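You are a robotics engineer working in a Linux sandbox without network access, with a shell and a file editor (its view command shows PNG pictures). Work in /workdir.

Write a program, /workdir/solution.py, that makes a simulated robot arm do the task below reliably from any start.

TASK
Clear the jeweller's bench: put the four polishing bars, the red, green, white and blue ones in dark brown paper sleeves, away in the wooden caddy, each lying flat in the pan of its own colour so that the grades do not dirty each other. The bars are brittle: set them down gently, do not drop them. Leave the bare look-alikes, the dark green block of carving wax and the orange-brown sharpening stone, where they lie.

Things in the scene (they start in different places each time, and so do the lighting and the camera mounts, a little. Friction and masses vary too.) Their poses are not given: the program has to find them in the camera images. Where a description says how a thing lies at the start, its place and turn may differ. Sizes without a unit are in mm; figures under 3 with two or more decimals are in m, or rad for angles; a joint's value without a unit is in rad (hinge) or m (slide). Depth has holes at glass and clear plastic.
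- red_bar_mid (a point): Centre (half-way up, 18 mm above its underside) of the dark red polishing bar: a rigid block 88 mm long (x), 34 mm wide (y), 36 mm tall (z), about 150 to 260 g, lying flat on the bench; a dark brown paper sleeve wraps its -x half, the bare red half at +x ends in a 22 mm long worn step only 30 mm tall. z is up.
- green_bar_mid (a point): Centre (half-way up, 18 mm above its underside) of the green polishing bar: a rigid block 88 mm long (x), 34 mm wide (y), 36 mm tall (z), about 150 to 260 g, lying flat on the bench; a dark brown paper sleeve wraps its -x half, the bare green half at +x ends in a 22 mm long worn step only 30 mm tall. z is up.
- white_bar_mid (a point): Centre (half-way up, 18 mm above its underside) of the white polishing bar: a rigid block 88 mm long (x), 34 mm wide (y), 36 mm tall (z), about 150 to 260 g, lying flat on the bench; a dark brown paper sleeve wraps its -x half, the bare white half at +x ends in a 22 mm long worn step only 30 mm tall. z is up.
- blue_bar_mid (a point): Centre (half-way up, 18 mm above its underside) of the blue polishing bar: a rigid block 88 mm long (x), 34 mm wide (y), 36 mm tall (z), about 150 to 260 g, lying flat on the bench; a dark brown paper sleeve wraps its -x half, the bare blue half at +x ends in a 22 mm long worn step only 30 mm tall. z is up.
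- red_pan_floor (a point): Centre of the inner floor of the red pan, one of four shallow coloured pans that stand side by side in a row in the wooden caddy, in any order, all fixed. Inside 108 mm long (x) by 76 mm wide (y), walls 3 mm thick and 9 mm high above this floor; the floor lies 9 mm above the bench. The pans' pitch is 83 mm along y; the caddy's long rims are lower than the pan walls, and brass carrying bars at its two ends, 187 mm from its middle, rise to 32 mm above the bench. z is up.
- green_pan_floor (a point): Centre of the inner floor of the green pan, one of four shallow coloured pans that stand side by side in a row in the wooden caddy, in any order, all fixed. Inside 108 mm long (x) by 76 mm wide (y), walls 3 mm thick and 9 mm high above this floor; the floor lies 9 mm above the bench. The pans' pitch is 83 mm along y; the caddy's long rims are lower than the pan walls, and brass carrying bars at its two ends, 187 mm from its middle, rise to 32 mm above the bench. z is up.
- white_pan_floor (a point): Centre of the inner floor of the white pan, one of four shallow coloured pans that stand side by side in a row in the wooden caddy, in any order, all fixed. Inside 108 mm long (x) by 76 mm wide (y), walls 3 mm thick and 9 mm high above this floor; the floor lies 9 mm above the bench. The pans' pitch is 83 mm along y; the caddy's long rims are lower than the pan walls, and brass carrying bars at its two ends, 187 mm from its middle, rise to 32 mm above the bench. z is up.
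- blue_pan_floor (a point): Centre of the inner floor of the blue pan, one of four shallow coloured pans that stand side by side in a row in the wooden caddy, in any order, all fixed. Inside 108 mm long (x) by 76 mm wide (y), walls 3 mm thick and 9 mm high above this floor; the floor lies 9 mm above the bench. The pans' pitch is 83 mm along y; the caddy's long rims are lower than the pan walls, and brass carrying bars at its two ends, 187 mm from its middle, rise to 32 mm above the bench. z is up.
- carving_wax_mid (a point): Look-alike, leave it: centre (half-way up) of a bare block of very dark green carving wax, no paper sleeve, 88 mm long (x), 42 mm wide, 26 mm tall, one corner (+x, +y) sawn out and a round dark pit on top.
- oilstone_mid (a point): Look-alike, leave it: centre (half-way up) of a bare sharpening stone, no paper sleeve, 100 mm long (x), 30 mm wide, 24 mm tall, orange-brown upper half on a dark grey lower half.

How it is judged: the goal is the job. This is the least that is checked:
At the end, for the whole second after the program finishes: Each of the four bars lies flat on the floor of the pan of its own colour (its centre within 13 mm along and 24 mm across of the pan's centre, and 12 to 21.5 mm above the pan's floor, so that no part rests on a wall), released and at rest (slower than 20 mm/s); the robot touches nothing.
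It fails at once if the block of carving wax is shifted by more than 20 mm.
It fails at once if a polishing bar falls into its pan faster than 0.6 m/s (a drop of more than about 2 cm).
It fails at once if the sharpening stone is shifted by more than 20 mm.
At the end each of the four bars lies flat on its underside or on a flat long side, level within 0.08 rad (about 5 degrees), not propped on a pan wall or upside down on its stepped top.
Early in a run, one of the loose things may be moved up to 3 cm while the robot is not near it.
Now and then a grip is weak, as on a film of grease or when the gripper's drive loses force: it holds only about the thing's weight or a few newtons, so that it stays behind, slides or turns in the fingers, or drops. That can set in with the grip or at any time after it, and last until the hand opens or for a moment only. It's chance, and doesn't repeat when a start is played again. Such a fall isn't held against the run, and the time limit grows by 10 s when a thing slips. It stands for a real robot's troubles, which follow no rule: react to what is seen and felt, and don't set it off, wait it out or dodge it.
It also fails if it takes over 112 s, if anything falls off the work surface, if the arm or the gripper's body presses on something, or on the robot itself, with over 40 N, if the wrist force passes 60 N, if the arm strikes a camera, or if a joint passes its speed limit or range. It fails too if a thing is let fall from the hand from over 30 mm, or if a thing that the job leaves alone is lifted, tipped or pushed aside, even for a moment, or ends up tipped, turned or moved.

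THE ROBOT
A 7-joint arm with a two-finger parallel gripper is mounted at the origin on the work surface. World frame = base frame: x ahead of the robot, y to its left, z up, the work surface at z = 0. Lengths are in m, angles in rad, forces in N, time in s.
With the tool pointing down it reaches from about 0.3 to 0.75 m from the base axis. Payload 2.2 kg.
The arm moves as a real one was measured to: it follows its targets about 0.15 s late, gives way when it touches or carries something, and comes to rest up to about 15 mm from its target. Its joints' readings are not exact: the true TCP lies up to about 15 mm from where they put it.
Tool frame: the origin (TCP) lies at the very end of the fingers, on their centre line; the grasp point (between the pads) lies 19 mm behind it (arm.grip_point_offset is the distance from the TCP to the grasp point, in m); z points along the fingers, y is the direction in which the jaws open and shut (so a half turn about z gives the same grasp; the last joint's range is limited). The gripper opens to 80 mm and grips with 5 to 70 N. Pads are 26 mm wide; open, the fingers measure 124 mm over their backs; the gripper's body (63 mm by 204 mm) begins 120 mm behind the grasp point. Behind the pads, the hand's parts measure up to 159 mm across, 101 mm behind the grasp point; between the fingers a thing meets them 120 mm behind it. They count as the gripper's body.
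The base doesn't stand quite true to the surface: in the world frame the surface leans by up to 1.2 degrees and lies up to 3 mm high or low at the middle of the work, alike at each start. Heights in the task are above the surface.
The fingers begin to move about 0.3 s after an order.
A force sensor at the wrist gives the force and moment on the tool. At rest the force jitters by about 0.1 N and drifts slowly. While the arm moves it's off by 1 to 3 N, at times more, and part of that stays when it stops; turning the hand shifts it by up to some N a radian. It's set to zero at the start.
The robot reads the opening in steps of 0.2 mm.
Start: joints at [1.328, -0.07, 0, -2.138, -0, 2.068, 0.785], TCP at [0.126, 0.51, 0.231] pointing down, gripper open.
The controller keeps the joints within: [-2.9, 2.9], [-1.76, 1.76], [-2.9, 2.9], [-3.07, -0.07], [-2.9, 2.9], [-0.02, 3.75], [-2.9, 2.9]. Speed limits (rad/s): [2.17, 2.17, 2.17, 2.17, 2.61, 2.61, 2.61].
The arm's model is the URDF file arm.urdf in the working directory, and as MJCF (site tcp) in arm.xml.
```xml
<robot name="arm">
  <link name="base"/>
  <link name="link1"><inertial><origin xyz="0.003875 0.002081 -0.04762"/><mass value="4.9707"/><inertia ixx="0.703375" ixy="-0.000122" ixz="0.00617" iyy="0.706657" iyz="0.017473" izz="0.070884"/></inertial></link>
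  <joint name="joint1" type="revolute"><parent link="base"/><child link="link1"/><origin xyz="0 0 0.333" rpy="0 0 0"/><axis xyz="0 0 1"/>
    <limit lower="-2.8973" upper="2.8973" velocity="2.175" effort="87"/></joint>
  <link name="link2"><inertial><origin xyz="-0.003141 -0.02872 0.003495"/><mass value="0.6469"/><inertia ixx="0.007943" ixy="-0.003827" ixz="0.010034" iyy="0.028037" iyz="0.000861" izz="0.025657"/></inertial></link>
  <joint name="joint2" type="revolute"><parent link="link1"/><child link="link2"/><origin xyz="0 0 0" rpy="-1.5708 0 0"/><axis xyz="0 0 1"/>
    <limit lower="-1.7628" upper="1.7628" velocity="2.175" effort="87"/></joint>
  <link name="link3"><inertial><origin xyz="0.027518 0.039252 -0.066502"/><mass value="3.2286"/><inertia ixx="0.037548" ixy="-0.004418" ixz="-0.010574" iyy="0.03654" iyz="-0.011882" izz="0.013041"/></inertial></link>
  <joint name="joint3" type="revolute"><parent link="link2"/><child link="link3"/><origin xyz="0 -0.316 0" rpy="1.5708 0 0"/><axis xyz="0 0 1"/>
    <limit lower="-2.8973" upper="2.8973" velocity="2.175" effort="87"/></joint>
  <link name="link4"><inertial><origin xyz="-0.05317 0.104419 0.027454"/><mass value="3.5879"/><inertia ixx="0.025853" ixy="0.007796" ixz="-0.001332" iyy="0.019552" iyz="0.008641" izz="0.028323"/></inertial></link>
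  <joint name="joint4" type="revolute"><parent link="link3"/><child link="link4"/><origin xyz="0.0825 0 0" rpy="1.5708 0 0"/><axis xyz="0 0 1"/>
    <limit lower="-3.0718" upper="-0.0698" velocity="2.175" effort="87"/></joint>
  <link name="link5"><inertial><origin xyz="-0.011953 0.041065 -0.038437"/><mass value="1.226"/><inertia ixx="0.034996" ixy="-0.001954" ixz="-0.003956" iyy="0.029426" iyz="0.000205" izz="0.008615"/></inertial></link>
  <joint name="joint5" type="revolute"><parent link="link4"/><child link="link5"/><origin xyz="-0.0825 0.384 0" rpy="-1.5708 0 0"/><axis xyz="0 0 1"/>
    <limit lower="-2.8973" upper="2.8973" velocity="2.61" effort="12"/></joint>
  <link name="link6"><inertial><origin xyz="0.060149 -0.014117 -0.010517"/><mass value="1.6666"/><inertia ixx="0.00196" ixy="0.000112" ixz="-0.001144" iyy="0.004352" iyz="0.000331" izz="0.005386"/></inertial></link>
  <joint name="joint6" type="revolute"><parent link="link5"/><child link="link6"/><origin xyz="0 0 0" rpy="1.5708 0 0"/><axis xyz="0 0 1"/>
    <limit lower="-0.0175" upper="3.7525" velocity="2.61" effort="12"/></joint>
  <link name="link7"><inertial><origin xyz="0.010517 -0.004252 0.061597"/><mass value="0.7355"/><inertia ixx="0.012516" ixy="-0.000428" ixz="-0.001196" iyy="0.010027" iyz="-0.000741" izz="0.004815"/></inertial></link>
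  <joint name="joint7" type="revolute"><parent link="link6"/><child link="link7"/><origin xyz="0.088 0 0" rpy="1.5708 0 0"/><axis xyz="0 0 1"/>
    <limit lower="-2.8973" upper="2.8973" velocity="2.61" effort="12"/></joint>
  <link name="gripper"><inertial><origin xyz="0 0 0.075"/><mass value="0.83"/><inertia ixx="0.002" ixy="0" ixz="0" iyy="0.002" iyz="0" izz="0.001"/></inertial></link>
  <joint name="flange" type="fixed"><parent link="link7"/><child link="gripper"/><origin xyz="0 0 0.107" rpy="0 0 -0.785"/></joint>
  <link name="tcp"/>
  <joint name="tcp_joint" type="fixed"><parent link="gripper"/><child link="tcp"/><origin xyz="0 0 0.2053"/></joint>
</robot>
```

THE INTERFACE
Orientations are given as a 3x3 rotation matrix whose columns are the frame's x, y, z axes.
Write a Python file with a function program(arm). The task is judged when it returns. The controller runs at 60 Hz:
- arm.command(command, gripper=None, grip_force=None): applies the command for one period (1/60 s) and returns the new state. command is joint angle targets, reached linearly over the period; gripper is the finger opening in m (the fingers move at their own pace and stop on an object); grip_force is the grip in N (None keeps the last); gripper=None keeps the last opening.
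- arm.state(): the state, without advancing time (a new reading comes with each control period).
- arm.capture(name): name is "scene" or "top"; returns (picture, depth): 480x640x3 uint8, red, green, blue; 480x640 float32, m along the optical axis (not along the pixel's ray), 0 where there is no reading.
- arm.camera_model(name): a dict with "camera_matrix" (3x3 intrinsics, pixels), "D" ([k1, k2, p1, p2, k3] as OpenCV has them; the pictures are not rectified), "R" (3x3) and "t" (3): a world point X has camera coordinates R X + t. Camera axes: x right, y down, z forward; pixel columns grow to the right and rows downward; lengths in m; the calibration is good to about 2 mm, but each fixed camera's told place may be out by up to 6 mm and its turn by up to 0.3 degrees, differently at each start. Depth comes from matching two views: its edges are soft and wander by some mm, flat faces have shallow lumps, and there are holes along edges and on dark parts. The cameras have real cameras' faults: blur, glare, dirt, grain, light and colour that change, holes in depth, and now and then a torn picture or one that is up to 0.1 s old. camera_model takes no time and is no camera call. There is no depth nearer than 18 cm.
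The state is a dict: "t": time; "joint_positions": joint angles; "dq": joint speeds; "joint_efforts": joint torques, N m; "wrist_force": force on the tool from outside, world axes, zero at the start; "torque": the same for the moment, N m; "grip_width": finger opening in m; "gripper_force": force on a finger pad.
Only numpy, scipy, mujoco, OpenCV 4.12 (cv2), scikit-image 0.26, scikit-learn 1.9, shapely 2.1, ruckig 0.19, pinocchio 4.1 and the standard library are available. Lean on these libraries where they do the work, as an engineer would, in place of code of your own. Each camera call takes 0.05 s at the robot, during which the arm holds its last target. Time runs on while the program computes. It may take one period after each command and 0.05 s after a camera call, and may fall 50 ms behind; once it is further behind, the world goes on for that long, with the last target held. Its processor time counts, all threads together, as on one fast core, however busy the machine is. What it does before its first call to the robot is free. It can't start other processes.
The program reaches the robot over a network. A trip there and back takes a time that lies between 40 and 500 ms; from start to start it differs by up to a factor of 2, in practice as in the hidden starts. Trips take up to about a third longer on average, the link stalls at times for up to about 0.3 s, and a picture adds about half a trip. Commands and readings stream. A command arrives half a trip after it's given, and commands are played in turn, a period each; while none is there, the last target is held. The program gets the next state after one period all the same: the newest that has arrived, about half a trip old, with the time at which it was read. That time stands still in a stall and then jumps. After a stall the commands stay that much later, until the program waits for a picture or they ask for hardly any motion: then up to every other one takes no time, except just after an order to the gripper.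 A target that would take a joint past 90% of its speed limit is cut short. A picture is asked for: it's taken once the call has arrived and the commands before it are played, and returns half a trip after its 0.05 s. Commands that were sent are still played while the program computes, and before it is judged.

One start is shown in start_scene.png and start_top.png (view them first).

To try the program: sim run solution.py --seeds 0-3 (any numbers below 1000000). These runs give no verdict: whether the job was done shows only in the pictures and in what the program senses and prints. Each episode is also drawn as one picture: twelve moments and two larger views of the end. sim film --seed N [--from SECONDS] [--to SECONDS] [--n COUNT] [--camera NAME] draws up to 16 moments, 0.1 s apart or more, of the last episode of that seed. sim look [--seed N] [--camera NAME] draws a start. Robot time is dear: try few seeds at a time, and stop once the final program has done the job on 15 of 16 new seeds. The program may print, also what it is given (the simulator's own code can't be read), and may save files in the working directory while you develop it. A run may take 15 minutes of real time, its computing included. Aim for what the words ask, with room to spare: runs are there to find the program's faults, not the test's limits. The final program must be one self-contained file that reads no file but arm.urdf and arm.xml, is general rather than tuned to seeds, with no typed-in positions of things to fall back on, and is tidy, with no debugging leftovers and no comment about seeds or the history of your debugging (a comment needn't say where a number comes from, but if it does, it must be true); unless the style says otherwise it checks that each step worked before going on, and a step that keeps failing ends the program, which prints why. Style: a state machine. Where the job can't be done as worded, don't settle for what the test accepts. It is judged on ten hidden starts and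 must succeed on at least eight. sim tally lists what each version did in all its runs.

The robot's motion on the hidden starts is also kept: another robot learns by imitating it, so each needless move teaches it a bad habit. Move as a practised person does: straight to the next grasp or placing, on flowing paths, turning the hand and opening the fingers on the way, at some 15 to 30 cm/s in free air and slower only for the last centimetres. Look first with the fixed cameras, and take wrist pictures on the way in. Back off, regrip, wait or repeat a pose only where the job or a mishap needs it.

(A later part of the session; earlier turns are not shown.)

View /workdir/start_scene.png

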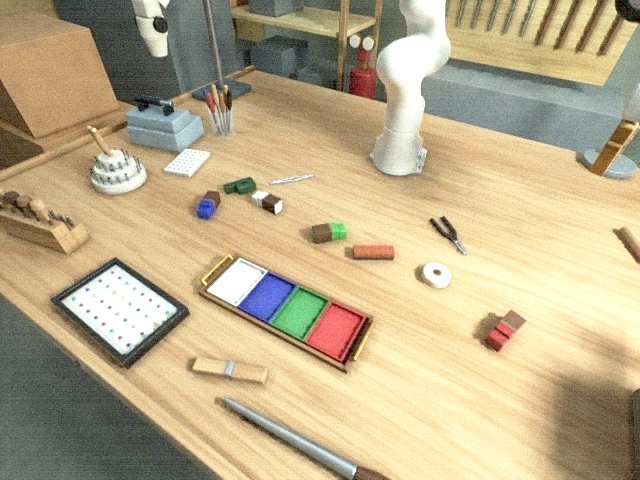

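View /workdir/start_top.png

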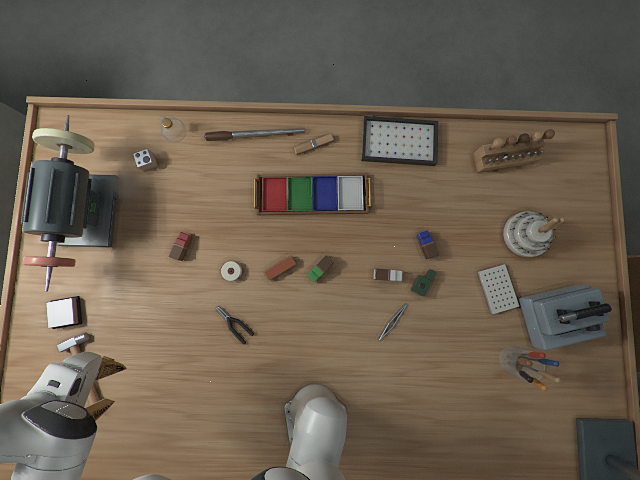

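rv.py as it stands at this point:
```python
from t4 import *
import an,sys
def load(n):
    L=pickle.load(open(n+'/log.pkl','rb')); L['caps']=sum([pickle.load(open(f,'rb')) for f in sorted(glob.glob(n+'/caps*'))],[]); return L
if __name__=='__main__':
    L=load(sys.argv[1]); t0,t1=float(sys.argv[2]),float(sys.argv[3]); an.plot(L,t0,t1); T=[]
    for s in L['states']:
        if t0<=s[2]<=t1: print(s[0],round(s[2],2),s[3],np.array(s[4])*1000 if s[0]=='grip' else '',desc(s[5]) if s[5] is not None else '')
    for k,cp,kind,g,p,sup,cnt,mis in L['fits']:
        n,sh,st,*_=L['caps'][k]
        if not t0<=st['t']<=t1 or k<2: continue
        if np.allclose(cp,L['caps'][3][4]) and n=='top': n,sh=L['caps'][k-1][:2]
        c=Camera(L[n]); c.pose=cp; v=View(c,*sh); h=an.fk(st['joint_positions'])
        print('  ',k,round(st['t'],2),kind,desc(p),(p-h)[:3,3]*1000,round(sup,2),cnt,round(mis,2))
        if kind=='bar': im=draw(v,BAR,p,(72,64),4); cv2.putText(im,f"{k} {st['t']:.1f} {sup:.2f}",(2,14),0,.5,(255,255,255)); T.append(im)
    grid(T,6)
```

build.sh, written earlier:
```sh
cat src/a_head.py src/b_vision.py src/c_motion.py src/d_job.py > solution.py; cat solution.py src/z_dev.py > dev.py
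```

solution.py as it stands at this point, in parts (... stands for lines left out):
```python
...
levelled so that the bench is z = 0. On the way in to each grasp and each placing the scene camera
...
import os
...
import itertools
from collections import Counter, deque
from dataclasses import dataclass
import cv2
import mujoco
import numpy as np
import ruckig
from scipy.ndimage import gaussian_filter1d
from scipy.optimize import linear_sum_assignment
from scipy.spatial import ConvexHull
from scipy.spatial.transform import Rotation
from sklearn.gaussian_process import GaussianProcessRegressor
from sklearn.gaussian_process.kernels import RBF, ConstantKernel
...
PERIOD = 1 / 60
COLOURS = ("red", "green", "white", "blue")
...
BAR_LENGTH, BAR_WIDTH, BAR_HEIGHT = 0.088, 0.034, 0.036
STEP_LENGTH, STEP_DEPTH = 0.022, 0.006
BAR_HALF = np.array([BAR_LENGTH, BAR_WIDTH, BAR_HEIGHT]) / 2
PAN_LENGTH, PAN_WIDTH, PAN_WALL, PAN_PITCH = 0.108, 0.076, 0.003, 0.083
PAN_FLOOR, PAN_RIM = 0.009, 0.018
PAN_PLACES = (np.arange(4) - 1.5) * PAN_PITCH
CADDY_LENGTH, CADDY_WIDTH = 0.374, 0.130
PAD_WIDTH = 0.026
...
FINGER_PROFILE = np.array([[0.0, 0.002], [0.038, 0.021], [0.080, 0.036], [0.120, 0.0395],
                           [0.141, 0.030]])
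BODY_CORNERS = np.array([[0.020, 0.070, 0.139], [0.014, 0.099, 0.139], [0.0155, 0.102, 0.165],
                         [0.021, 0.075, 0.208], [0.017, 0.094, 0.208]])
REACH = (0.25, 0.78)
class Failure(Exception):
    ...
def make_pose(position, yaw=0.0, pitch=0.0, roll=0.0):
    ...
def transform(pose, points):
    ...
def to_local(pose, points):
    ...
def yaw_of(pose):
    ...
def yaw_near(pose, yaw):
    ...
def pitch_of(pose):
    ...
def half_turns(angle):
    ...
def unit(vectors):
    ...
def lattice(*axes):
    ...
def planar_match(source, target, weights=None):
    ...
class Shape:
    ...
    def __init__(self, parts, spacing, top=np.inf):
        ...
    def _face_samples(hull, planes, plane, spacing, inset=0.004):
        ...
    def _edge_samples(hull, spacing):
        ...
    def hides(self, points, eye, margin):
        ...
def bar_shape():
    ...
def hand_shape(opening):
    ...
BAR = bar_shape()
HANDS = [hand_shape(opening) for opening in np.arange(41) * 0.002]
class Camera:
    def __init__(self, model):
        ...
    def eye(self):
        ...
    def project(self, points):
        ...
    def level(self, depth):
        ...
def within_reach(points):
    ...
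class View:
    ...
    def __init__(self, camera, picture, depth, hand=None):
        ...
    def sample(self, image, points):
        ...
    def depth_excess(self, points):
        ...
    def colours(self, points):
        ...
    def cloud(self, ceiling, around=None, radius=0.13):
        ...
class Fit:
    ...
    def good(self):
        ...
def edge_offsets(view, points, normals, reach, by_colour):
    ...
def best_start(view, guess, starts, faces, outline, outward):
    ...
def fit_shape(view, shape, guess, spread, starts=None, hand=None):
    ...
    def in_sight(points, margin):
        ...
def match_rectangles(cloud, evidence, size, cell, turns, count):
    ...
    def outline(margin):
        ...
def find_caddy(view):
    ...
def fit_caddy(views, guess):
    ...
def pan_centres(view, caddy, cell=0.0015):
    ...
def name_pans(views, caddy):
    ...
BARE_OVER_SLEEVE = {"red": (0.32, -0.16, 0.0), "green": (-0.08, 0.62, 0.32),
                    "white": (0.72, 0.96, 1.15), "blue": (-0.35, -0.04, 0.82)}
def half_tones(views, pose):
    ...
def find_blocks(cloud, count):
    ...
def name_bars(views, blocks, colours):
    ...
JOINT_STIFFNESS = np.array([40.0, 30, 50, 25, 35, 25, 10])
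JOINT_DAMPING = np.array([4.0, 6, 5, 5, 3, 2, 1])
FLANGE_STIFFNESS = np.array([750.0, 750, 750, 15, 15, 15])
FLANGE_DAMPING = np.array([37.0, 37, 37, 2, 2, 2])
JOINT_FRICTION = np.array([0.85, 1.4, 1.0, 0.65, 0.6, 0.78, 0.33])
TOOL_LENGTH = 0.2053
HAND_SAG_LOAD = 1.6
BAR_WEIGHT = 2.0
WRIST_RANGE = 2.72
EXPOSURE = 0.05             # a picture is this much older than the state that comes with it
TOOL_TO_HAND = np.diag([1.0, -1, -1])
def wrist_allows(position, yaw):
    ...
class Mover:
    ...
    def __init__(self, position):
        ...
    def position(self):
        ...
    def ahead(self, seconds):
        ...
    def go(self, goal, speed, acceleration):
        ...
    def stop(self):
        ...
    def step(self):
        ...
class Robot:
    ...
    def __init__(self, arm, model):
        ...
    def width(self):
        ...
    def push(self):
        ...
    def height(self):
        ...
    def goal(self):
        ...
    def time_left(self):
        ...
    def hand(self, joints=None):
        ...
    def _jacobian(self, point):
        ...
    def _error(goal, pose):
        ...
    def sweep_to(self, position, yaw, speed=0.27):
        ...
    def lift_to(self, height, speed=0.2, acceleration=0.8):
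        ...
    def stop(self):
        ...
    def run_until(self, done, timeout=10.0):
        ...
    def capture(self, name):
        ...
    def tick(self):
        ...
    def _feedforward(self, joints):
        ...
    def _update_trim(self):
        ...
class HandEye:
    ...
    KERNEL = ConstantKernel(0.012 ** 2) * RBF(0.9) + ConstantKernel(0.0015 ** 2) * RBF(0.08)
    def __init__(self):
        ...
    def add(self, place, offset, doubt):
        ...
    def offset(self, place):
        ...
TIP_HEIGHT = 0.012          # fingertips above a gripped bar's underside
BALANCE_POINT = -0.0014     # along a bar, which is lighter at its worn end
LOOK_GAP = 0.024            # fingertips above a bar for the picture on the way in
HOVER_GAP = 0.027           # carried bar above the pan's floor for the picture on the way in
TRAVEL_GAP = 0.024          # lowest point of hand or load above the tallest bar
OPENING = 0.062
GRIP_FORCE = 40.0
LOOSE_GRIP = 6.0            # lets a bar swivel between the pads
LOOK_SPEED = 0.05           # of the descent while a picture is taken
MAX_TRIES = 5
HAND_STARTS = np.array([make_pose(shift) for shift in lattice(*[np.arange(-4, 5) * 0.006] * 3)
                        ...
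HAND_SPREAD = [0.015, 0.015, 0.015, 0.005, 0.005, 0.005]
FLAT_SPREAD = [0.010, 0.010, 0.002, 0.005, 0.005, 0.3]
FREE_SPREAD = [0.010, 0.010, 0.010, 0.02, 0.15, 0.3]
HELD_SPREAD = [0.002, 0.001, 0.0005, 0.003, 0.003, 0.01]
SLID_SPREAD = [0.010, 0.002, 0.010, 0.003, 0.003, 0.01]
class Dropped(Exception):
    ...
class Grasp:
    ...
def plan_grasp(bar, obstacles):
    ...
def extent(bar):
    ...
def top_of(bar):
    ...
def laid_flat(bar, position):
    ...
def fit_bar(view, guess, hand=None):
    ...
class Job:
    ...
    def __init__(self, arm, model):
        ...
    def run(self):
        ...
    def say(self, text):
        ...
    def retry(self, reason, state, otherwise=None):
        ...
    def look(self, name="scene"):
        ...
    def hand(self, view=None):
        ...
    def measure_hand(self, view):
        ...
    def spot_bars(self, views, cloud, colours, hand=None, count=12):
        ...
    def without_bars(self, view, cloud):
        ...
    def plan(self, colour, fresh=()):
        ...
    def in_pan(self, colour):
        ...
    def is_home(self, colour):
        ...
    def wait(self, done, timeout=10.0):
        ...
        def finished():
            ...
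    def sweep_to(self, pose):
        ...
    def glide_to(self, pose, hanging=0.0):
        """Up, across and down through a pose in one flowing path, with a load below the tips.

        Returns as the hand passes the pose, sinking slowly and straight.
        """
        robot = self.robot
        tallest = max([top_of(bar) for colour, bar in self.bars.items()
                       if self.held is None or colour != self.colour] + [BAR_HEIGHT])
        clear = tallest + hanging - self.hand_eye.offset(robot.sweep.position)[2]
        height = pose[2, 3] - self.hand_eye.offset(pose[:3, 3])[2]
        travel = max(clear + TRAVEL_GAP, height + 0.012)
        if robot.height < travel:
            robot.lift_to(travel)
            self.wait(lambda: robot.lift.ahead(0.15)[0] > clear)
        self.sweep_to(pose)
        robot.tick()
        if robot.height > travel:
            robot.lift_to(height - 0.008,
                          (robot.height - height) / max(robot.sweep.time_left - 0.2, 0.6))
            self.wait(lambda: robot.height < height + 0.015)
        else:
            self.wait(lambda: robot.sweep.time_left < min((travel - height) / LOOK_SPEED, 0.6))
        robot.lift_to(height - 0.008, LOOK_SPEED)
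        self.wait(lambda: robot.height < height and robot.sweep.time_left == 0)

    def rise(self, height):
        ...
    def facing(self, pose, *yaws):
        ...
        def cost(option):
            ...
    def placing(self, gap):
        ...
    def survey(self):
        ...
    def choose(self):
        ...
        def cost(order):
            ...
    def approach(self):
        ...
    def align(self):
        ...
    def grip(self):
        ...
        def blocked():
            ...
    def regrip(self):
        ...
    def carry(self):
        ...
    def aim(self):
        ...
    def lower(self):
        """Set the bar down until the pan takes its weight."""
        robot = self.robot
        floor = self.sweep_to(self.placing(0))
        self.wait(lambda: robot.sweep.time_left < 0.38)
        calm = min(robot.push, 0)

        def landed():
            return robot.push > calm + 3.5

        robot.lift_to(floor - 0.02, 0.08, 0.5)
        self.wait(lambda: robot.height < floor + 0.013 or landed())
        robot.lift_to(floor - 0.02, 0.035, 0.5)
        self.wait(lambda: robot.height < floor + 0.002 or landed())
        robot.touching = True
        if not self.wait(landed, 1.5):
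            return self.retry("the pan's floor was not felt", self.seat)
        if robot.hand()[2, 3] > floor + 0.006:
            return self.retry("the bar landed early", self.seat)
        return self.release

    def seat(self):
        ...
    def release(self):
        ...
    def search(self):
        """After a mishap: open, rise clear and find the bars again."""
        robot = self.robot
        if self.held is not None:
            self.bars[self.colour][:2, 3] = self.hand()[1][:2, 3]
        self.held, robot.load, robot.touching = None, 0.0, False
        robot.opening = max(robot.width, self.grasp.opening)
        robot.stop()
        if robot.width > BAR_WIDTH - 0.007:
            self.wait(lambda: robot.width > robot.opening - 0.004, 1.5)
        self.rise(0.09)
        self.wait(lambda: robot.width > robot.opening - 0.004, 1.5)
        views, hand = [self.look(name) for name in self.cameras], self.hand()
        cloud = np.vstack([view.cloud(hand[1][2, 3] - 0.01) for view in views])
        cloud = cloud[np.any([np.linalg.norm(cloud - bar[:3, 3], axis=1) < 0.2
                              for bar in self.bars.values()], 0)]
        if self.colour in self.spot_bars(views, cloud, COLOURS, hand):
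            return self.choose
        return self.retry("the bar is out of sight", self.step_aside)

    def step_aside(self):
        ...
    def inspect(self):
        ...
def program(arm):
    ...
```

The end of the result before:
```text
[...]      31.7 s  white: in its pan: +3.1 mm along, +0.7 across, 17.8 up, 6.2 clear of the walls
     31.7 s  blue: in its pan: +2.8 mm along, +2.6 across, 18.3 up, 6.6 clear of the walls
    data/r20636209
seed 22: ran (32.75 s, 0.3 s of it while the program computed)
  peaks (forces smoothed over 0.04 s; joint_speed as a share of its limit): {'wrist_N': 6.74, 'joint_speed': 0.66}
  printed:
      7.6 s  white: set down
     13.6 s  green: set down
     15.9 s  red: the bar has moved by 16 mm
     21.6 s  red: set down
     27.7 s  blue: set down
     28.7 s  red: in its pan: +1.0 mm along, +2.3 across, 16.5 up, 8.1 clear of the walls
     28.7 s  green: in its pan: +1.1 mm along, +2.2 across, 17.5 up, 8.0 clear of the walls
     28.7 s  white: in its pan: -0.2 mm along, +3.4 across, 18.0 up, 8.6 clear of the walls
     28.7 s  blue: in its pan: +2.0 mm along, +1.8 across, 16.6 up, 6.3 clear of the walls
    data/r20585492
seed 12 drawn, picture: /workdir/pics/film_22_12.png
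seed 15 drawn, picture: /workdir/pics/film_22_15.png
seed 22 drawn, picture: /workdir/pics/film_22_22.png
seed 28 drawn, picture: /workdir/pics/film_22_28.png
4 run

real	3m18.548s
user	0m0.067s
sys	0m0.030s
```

```bash
cd /workdir; cat > fin.py <<'E'
from rv import *
T=[]
for n in sys.argv[1:]:
    L=load(n); c=Camera(L['top']); _,sh,_,_,c.pose=L['caps'][-2]; v=View(c,*sh); mid=np.mean([p[:3,3] for p in L['pans'].values()],0); cad=make_pose(mid,yaw_of(L['pans']['red']))
    x,y=np.meshgrid(np.arange(.08,-.08,-.0005),np.arange(.2,-.2,-.0005),indexing='ij'); P=transform(cad,np.dstack([x,y,x*0+.022]))
    T.append(v.sample(sh[0],P)[0][...,::-1]); 
    c0=Camera(L['top']); c0.pose=c.pose; v0=View(c0,*L['caps'][1][1]); cad0=fit_caddy([v0],make_pose(mid*[1,1,0],yaw_of(cad)))[0]
    print(n,'top: bar along/across vs top-only caddy',[ (to_local(cad0,fit_shape(v,BAR,laid_flat(b,[*b[:2,3],.027]),[.01,.01,.0003,.002,.002,.3]).pose[:3,3])-to_local(cad,L['pans'][k][:3,3]))[:2]*1000 for k,b in L['bars'].items()])
grid(T,2,'pics/c.png')
E
python fin.py data/r205* data/r206*; python rv.py data/r20622268 0 16.5 | grep -v "^  "
```

View /workdir/pics/c.png

View /workdir/pics/b.png

```text
data/r20585492 top: bar along/across vs top-only caddy [array([4.6, 1.7]), array([3.5, 2.6]), array([1. , 1.8]), array([4.9, 0.5])]
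data/r20591196 top: bar along/across vs top-only caddy [array([ 4.3, -0.5]), array([ 2.1, -0.7]), array([0.7, 2.3]), array([0.3, 1.6])]
data/r20622268 top: bar along/across vs top-only caddy [array([-0. ,  0.7]), array([-0.4,  0.4]), array([2.1, 0.8]), array([6. , 0.4])]
data/r20636209 top: bar along/across vs top-only caddy [array([2.8, 3.7]), array([4. , 2.6]), array([1.6, 4.3]), array([3.9, 2.7])]
survey 0.0 None  
choose 0.23 None  
approach 0.23 white  
align 2.09 white  
grip 2.22 white [62. 14.] 
carry 3.47 white  [ 0.9  0.   5.8  0.  -0.1  0.1]
search 3.97 white  [ 0.9  0.   5.8  0.  -0.1  0.1]
choose 5.2 white  
approach 5.2 white  
align 6.01 white  
grip 6.13 white [62. 14.] 
carry 7.08 white  [ 0.1  1.1  6.3  0.  -0.   0.1]
aim 9.22 white  [ 0.1  1.1  6.3  0.  -0.   0.1]
lower 9.34 white  [ 0.1  1.1  6.3  0.  -0.   0.1]
release 9.91 white  [ 0.1  1.1  6.3  0.  -0.   0.1]
choose 10.37 white  
approach 10.37 green  
align 12.03 green  
grip 12.16 green [62. 14.] 
carry 13.11 green  [ 1.7  0.9  5.2  0.   0.1 -0.1]
aim 14.71 green  [ 1.7  0.9  5.2  0.   0.1 -0.1]
lower 14.83 green  [ 1.7  0.9  5.2  0.   0.1 -0.1]
release 15.42 green  [ 1.7  0.9  5.2  0.   0.1 -0.1]
choose 15.88 green  
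approach 15.88 red
```

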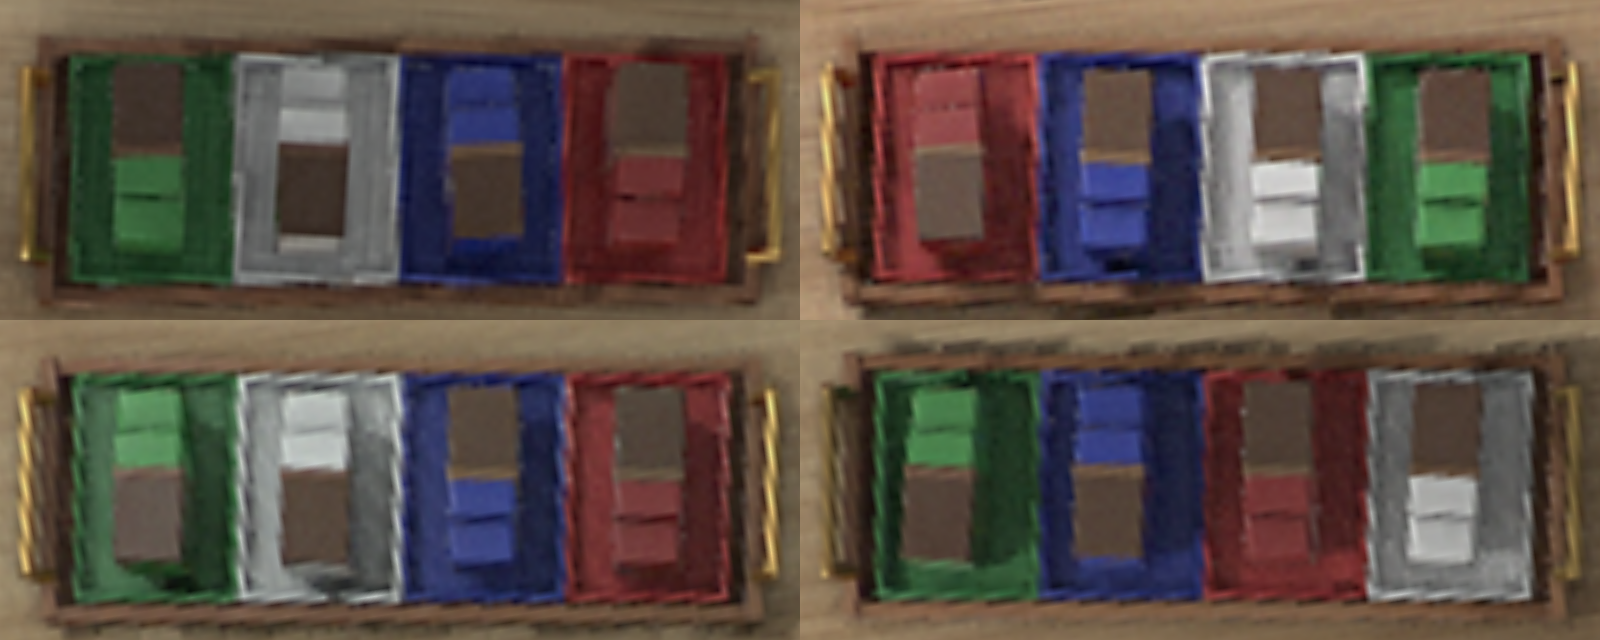

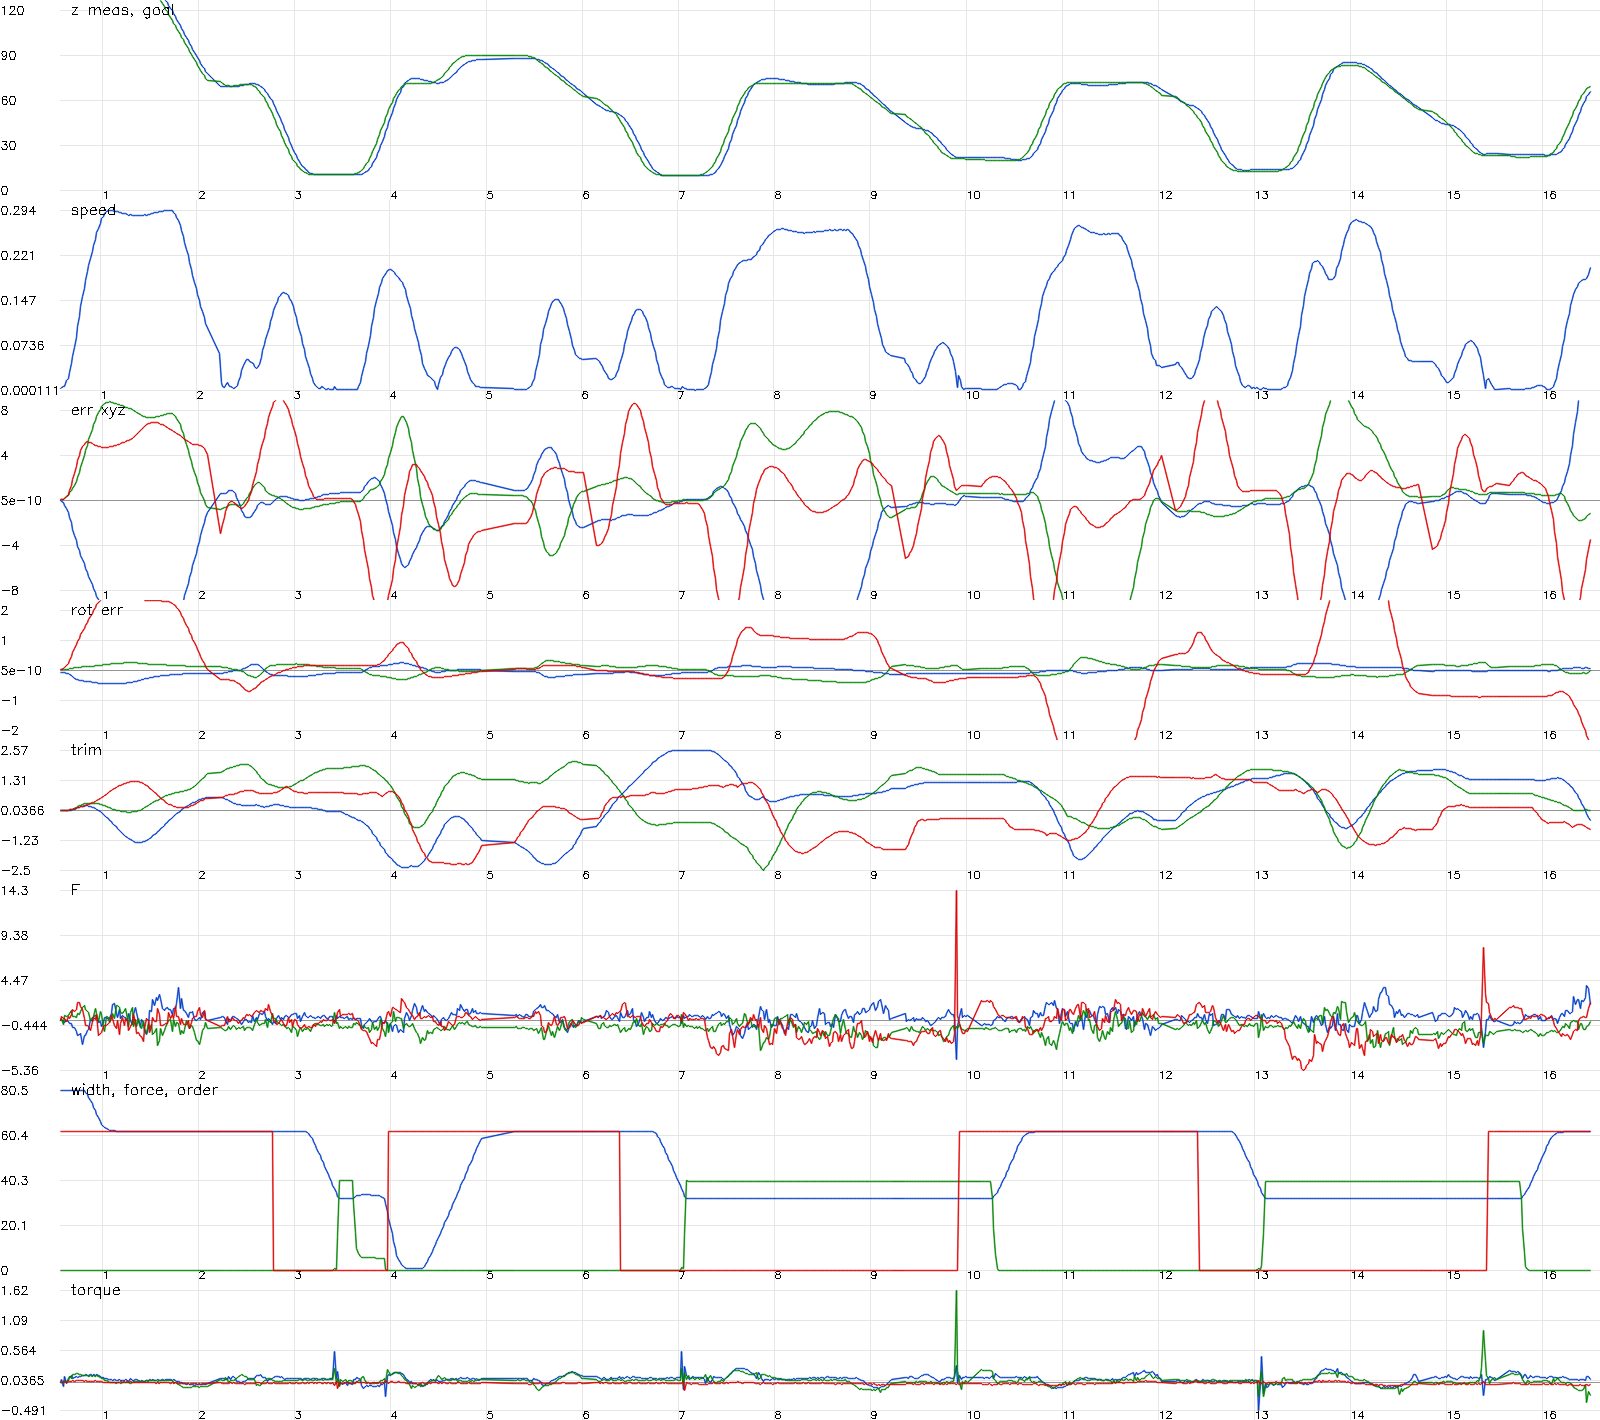

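```bash
cd /workdir; python - <<'E'
d=open('src/d_job.py').read()
d=d.replace('''        robot.lift_to(floor - 0.02, 0.08, 0.5)
        self.wait(lambda: robot.height < floor + 0.013 or landed())
        robot.lift_to(floor - 0.02, 0.035, 0.5)
''','''        robot.lift_to(floor - 0.02, 0.06, 0.5)
        self.wait(lambda: robot.height < floor + 0.013 or landed())
        robot.lift_to(floor - 0.02, 0.03, 0.5)
''').replace("self.rise(0.09)","self.rise(0.07)").replace("height - 0.008","height - 0.010")
open('src/d_job.py','w').write(d)
E
cat > src/y_inject.py <<'E'


_I=dict(n=0,pitch=0.,want=0.,drop=None,done=set())
_goal=Robot.goal.fget
def _g(s):
    _I['pitch']+=0.05*(_I['want']-_I['pitch']); return _goal(s)@make_pose(0,pitch=_I['pitch'])
Robot.goal=property(_g)
_grip,_carry,_aim,_tick=Job.grip,Job.carry,Job.aim,Robot.tick
def _idx(s):
    _I.setdefault('order',[]); 
    if s.colour not in _I['order']: _I['order'].append(s.colour)
    return _I['order'].index(s.colour)
def grip(s):
    if _idx(s)==0 and 0 not in _I['done']: _I['want']=0.45*(1 if s.bars['red'][1,3]>0 else -1); s.wait(lambda:False,.8); s.say('INJECT turn')
    return _grip(s)
def carry(s):
    k=_idx(s); _I['want']=0
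    if k==0 and k not in _I['done']: s.held=laid_flat(s.held,[0,0,.006])
    if k>=2 and k not in _I['done']: _I['drop']=(s,.075 if k==2 else .045)
    if k!=1: _I['done'].add(k)
    return _carry(s)
def aim(s):
    r=_aim(s)
    if _idx(s)==1 and 1 not in _I['done']: _I['done'].add(1); s.held[0,3]+=.014*(1 if s.bars['blue'][1,3]>0 else -1); s.say('INJECT wall')
    return r
def tick(r):
    d=_I['drop']
    if isinstance(d,tuple) and np.linalg.norm(r.sweep.ahead(.33)[:2]-d[0].pans[d[0].colour][:2,3])<d[1]: r.opening=.04; _I['drop']=12; d[0].say('INJECT drop')
    elif isinstance(d,int):
        _I['drop']=d-1
        if d==0: r.opening=0.; _I['drop']=None
    _tick(r)
Job.grip,Job.carry,Job.aim,Robot.tick=grip,carry,aim,tick
E
sh build.sh; cat solution.py src/y_inject.py src/z_dev.py > inj.py; time sim run inj.py --seeds 8,10,16
```

```text
seed 8: ran (48.64 s, 0.44 s of it while the program computed)
  peaks (forces smoothed over 0.04 s; joint_speed as a share of its limit): {'wrist_N': 14.19, 'joint_speed': 0.95}
  printed:
      3.0 s  red: the bar has moved by 16 mm
      3.8 s  red: INJECT turn
      6.9 s  red: the bar landed early
      8.8 s  red: the bar is on the pan's wall
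     10.3 s  red: set down
     15.7 s  green: INJECT wall
     16.2 s  green: the bar landed early
     17.6 s  green: the bar is on the pan's wall
     19.0 s  green: set down
     23.4 s  blue: INJECT drop
     24.2 s  blue: the bar slipped out of the fingers
     25.4 s  blue: the bar is out of sight
     33.5 s  blue: set down
     37.7 s  white: INJECT drop
     38.4 s  white: the bar slipped out of the fingers
     44.3 s  white: set down
     45.2 s  red: in its pan: -1.2 mm along, +3.9 across, 17.4 up, 7.9 clear of the walls
     45.2 s  green: in its pan: +0.6 mm along, +2.6 across, 17.0 up, 9.2 clear of the walls
     45.2 s  white: in its pan: +1.7 mm along, -0.5 across, 16.9 up, 7.1 clear of the walls
     45.2 s  blue: in its pan: +2.3 mm along, +1.6 across, 15.8 up, 7.0 clear of the walls
    data/r20944507
seed 10: ran (50.56 s, 0.59 s of it while the program computed)
  peaks (forces smoothed over 0.04 s; joint_speed as a share of its limit): {'wrist_N': 9.46, 'joint_speed': 0.57}
  printed:
      3.6 s  red: INJECT turn
      5.1 s  red: the bar slipped out of the fingers
     11.8 s  red: set down
     16.7 s  green: INJECT wall
     17.2 s  green: the bar landed early
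     18.6 s  green: the bar is on the pan's wall
     19.3 s  green: the bar landed early
     20.4 s  green: set down
     24.2 s  blue: INJECT drop
     24.9 s  blue: the bar slipped out of the fingers
     26.1 s  blue: the bar is out of sight
     34.8 s  blue: set down
     39.5 s  white: INJECT drop
     40.3 s  white: the bar slipped out of the fingers
     46.0 s  white: set down
     46.9 s  red: in its pan: +0.6 mm along, +2.7 across, 16.5 up, 8.9 clear of the walls
     46.9 s  green: in its pan: +0.9 mm along, -0.3 across, 17.6 up, 6.4 clear of the walls
     46.9 s  white: in its pan: +1.7 mm along, +6.1 across, 17.7 up, 6.2 clear of the walls
     46.9 s  blue: in its pan: +0.4 mm along, +3.4 across, 17.4 up, 8.7 clear of the walls
    data/r20997615
seed 16: ran (44.86 s, 0.45 s of it while the program computed)
  peaks (forces smoothed over 0.04 s; joint_speed as a share of its limit): {'wrist_N': 11.79, 'joint_speed': 0.9}
  printed:
      3.8 s  green: INJECT turn
      7.4 s  green: the bar landed early
      9.2 s  green: set down
     15.7 s  blue: INJECT wall
     17.0 s  blue: set down
     21.8 s  white: INJECT drop
     22.5 s  white: the bar slipped out of the fingers
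     28.8 s  white: set down
     33.0 s  red: INJECT drop
     33.8 s  red: the bar slipped out of the fingers
     39.1 s  blue: the bar landed early
     40.2 s  blue: set down
     41.1 s  red: in its pan: +11.0 mm along, +4.2 across, 15.4 up, -1.8 clear of the walls
     41.1 s  green: in its pan: +0.7 mm along, -1.3 across, 17.0 up, 8.0 clear of the walls
     41.1 s  white: in its pan: +3.9 mm along, +1.6 across, 16.4 up, 5.0 clear of the walls
     41.1 s  blue: in its pan: +2.8 mm along, -0.1 across, 16.6 up, 6.4 clear of the walls
    data/r20939873
seed 8 drawn, picture: /workdir/pics/film_25_8.png
seed 10 drawn, picture: /workdir/pics/film_25_10.png
seed 16 drawn, picture: /workdir/pics/film_25_16.png
3 run

real	4m57.447s
user	0m0.059s
sys	0m0.023s
```

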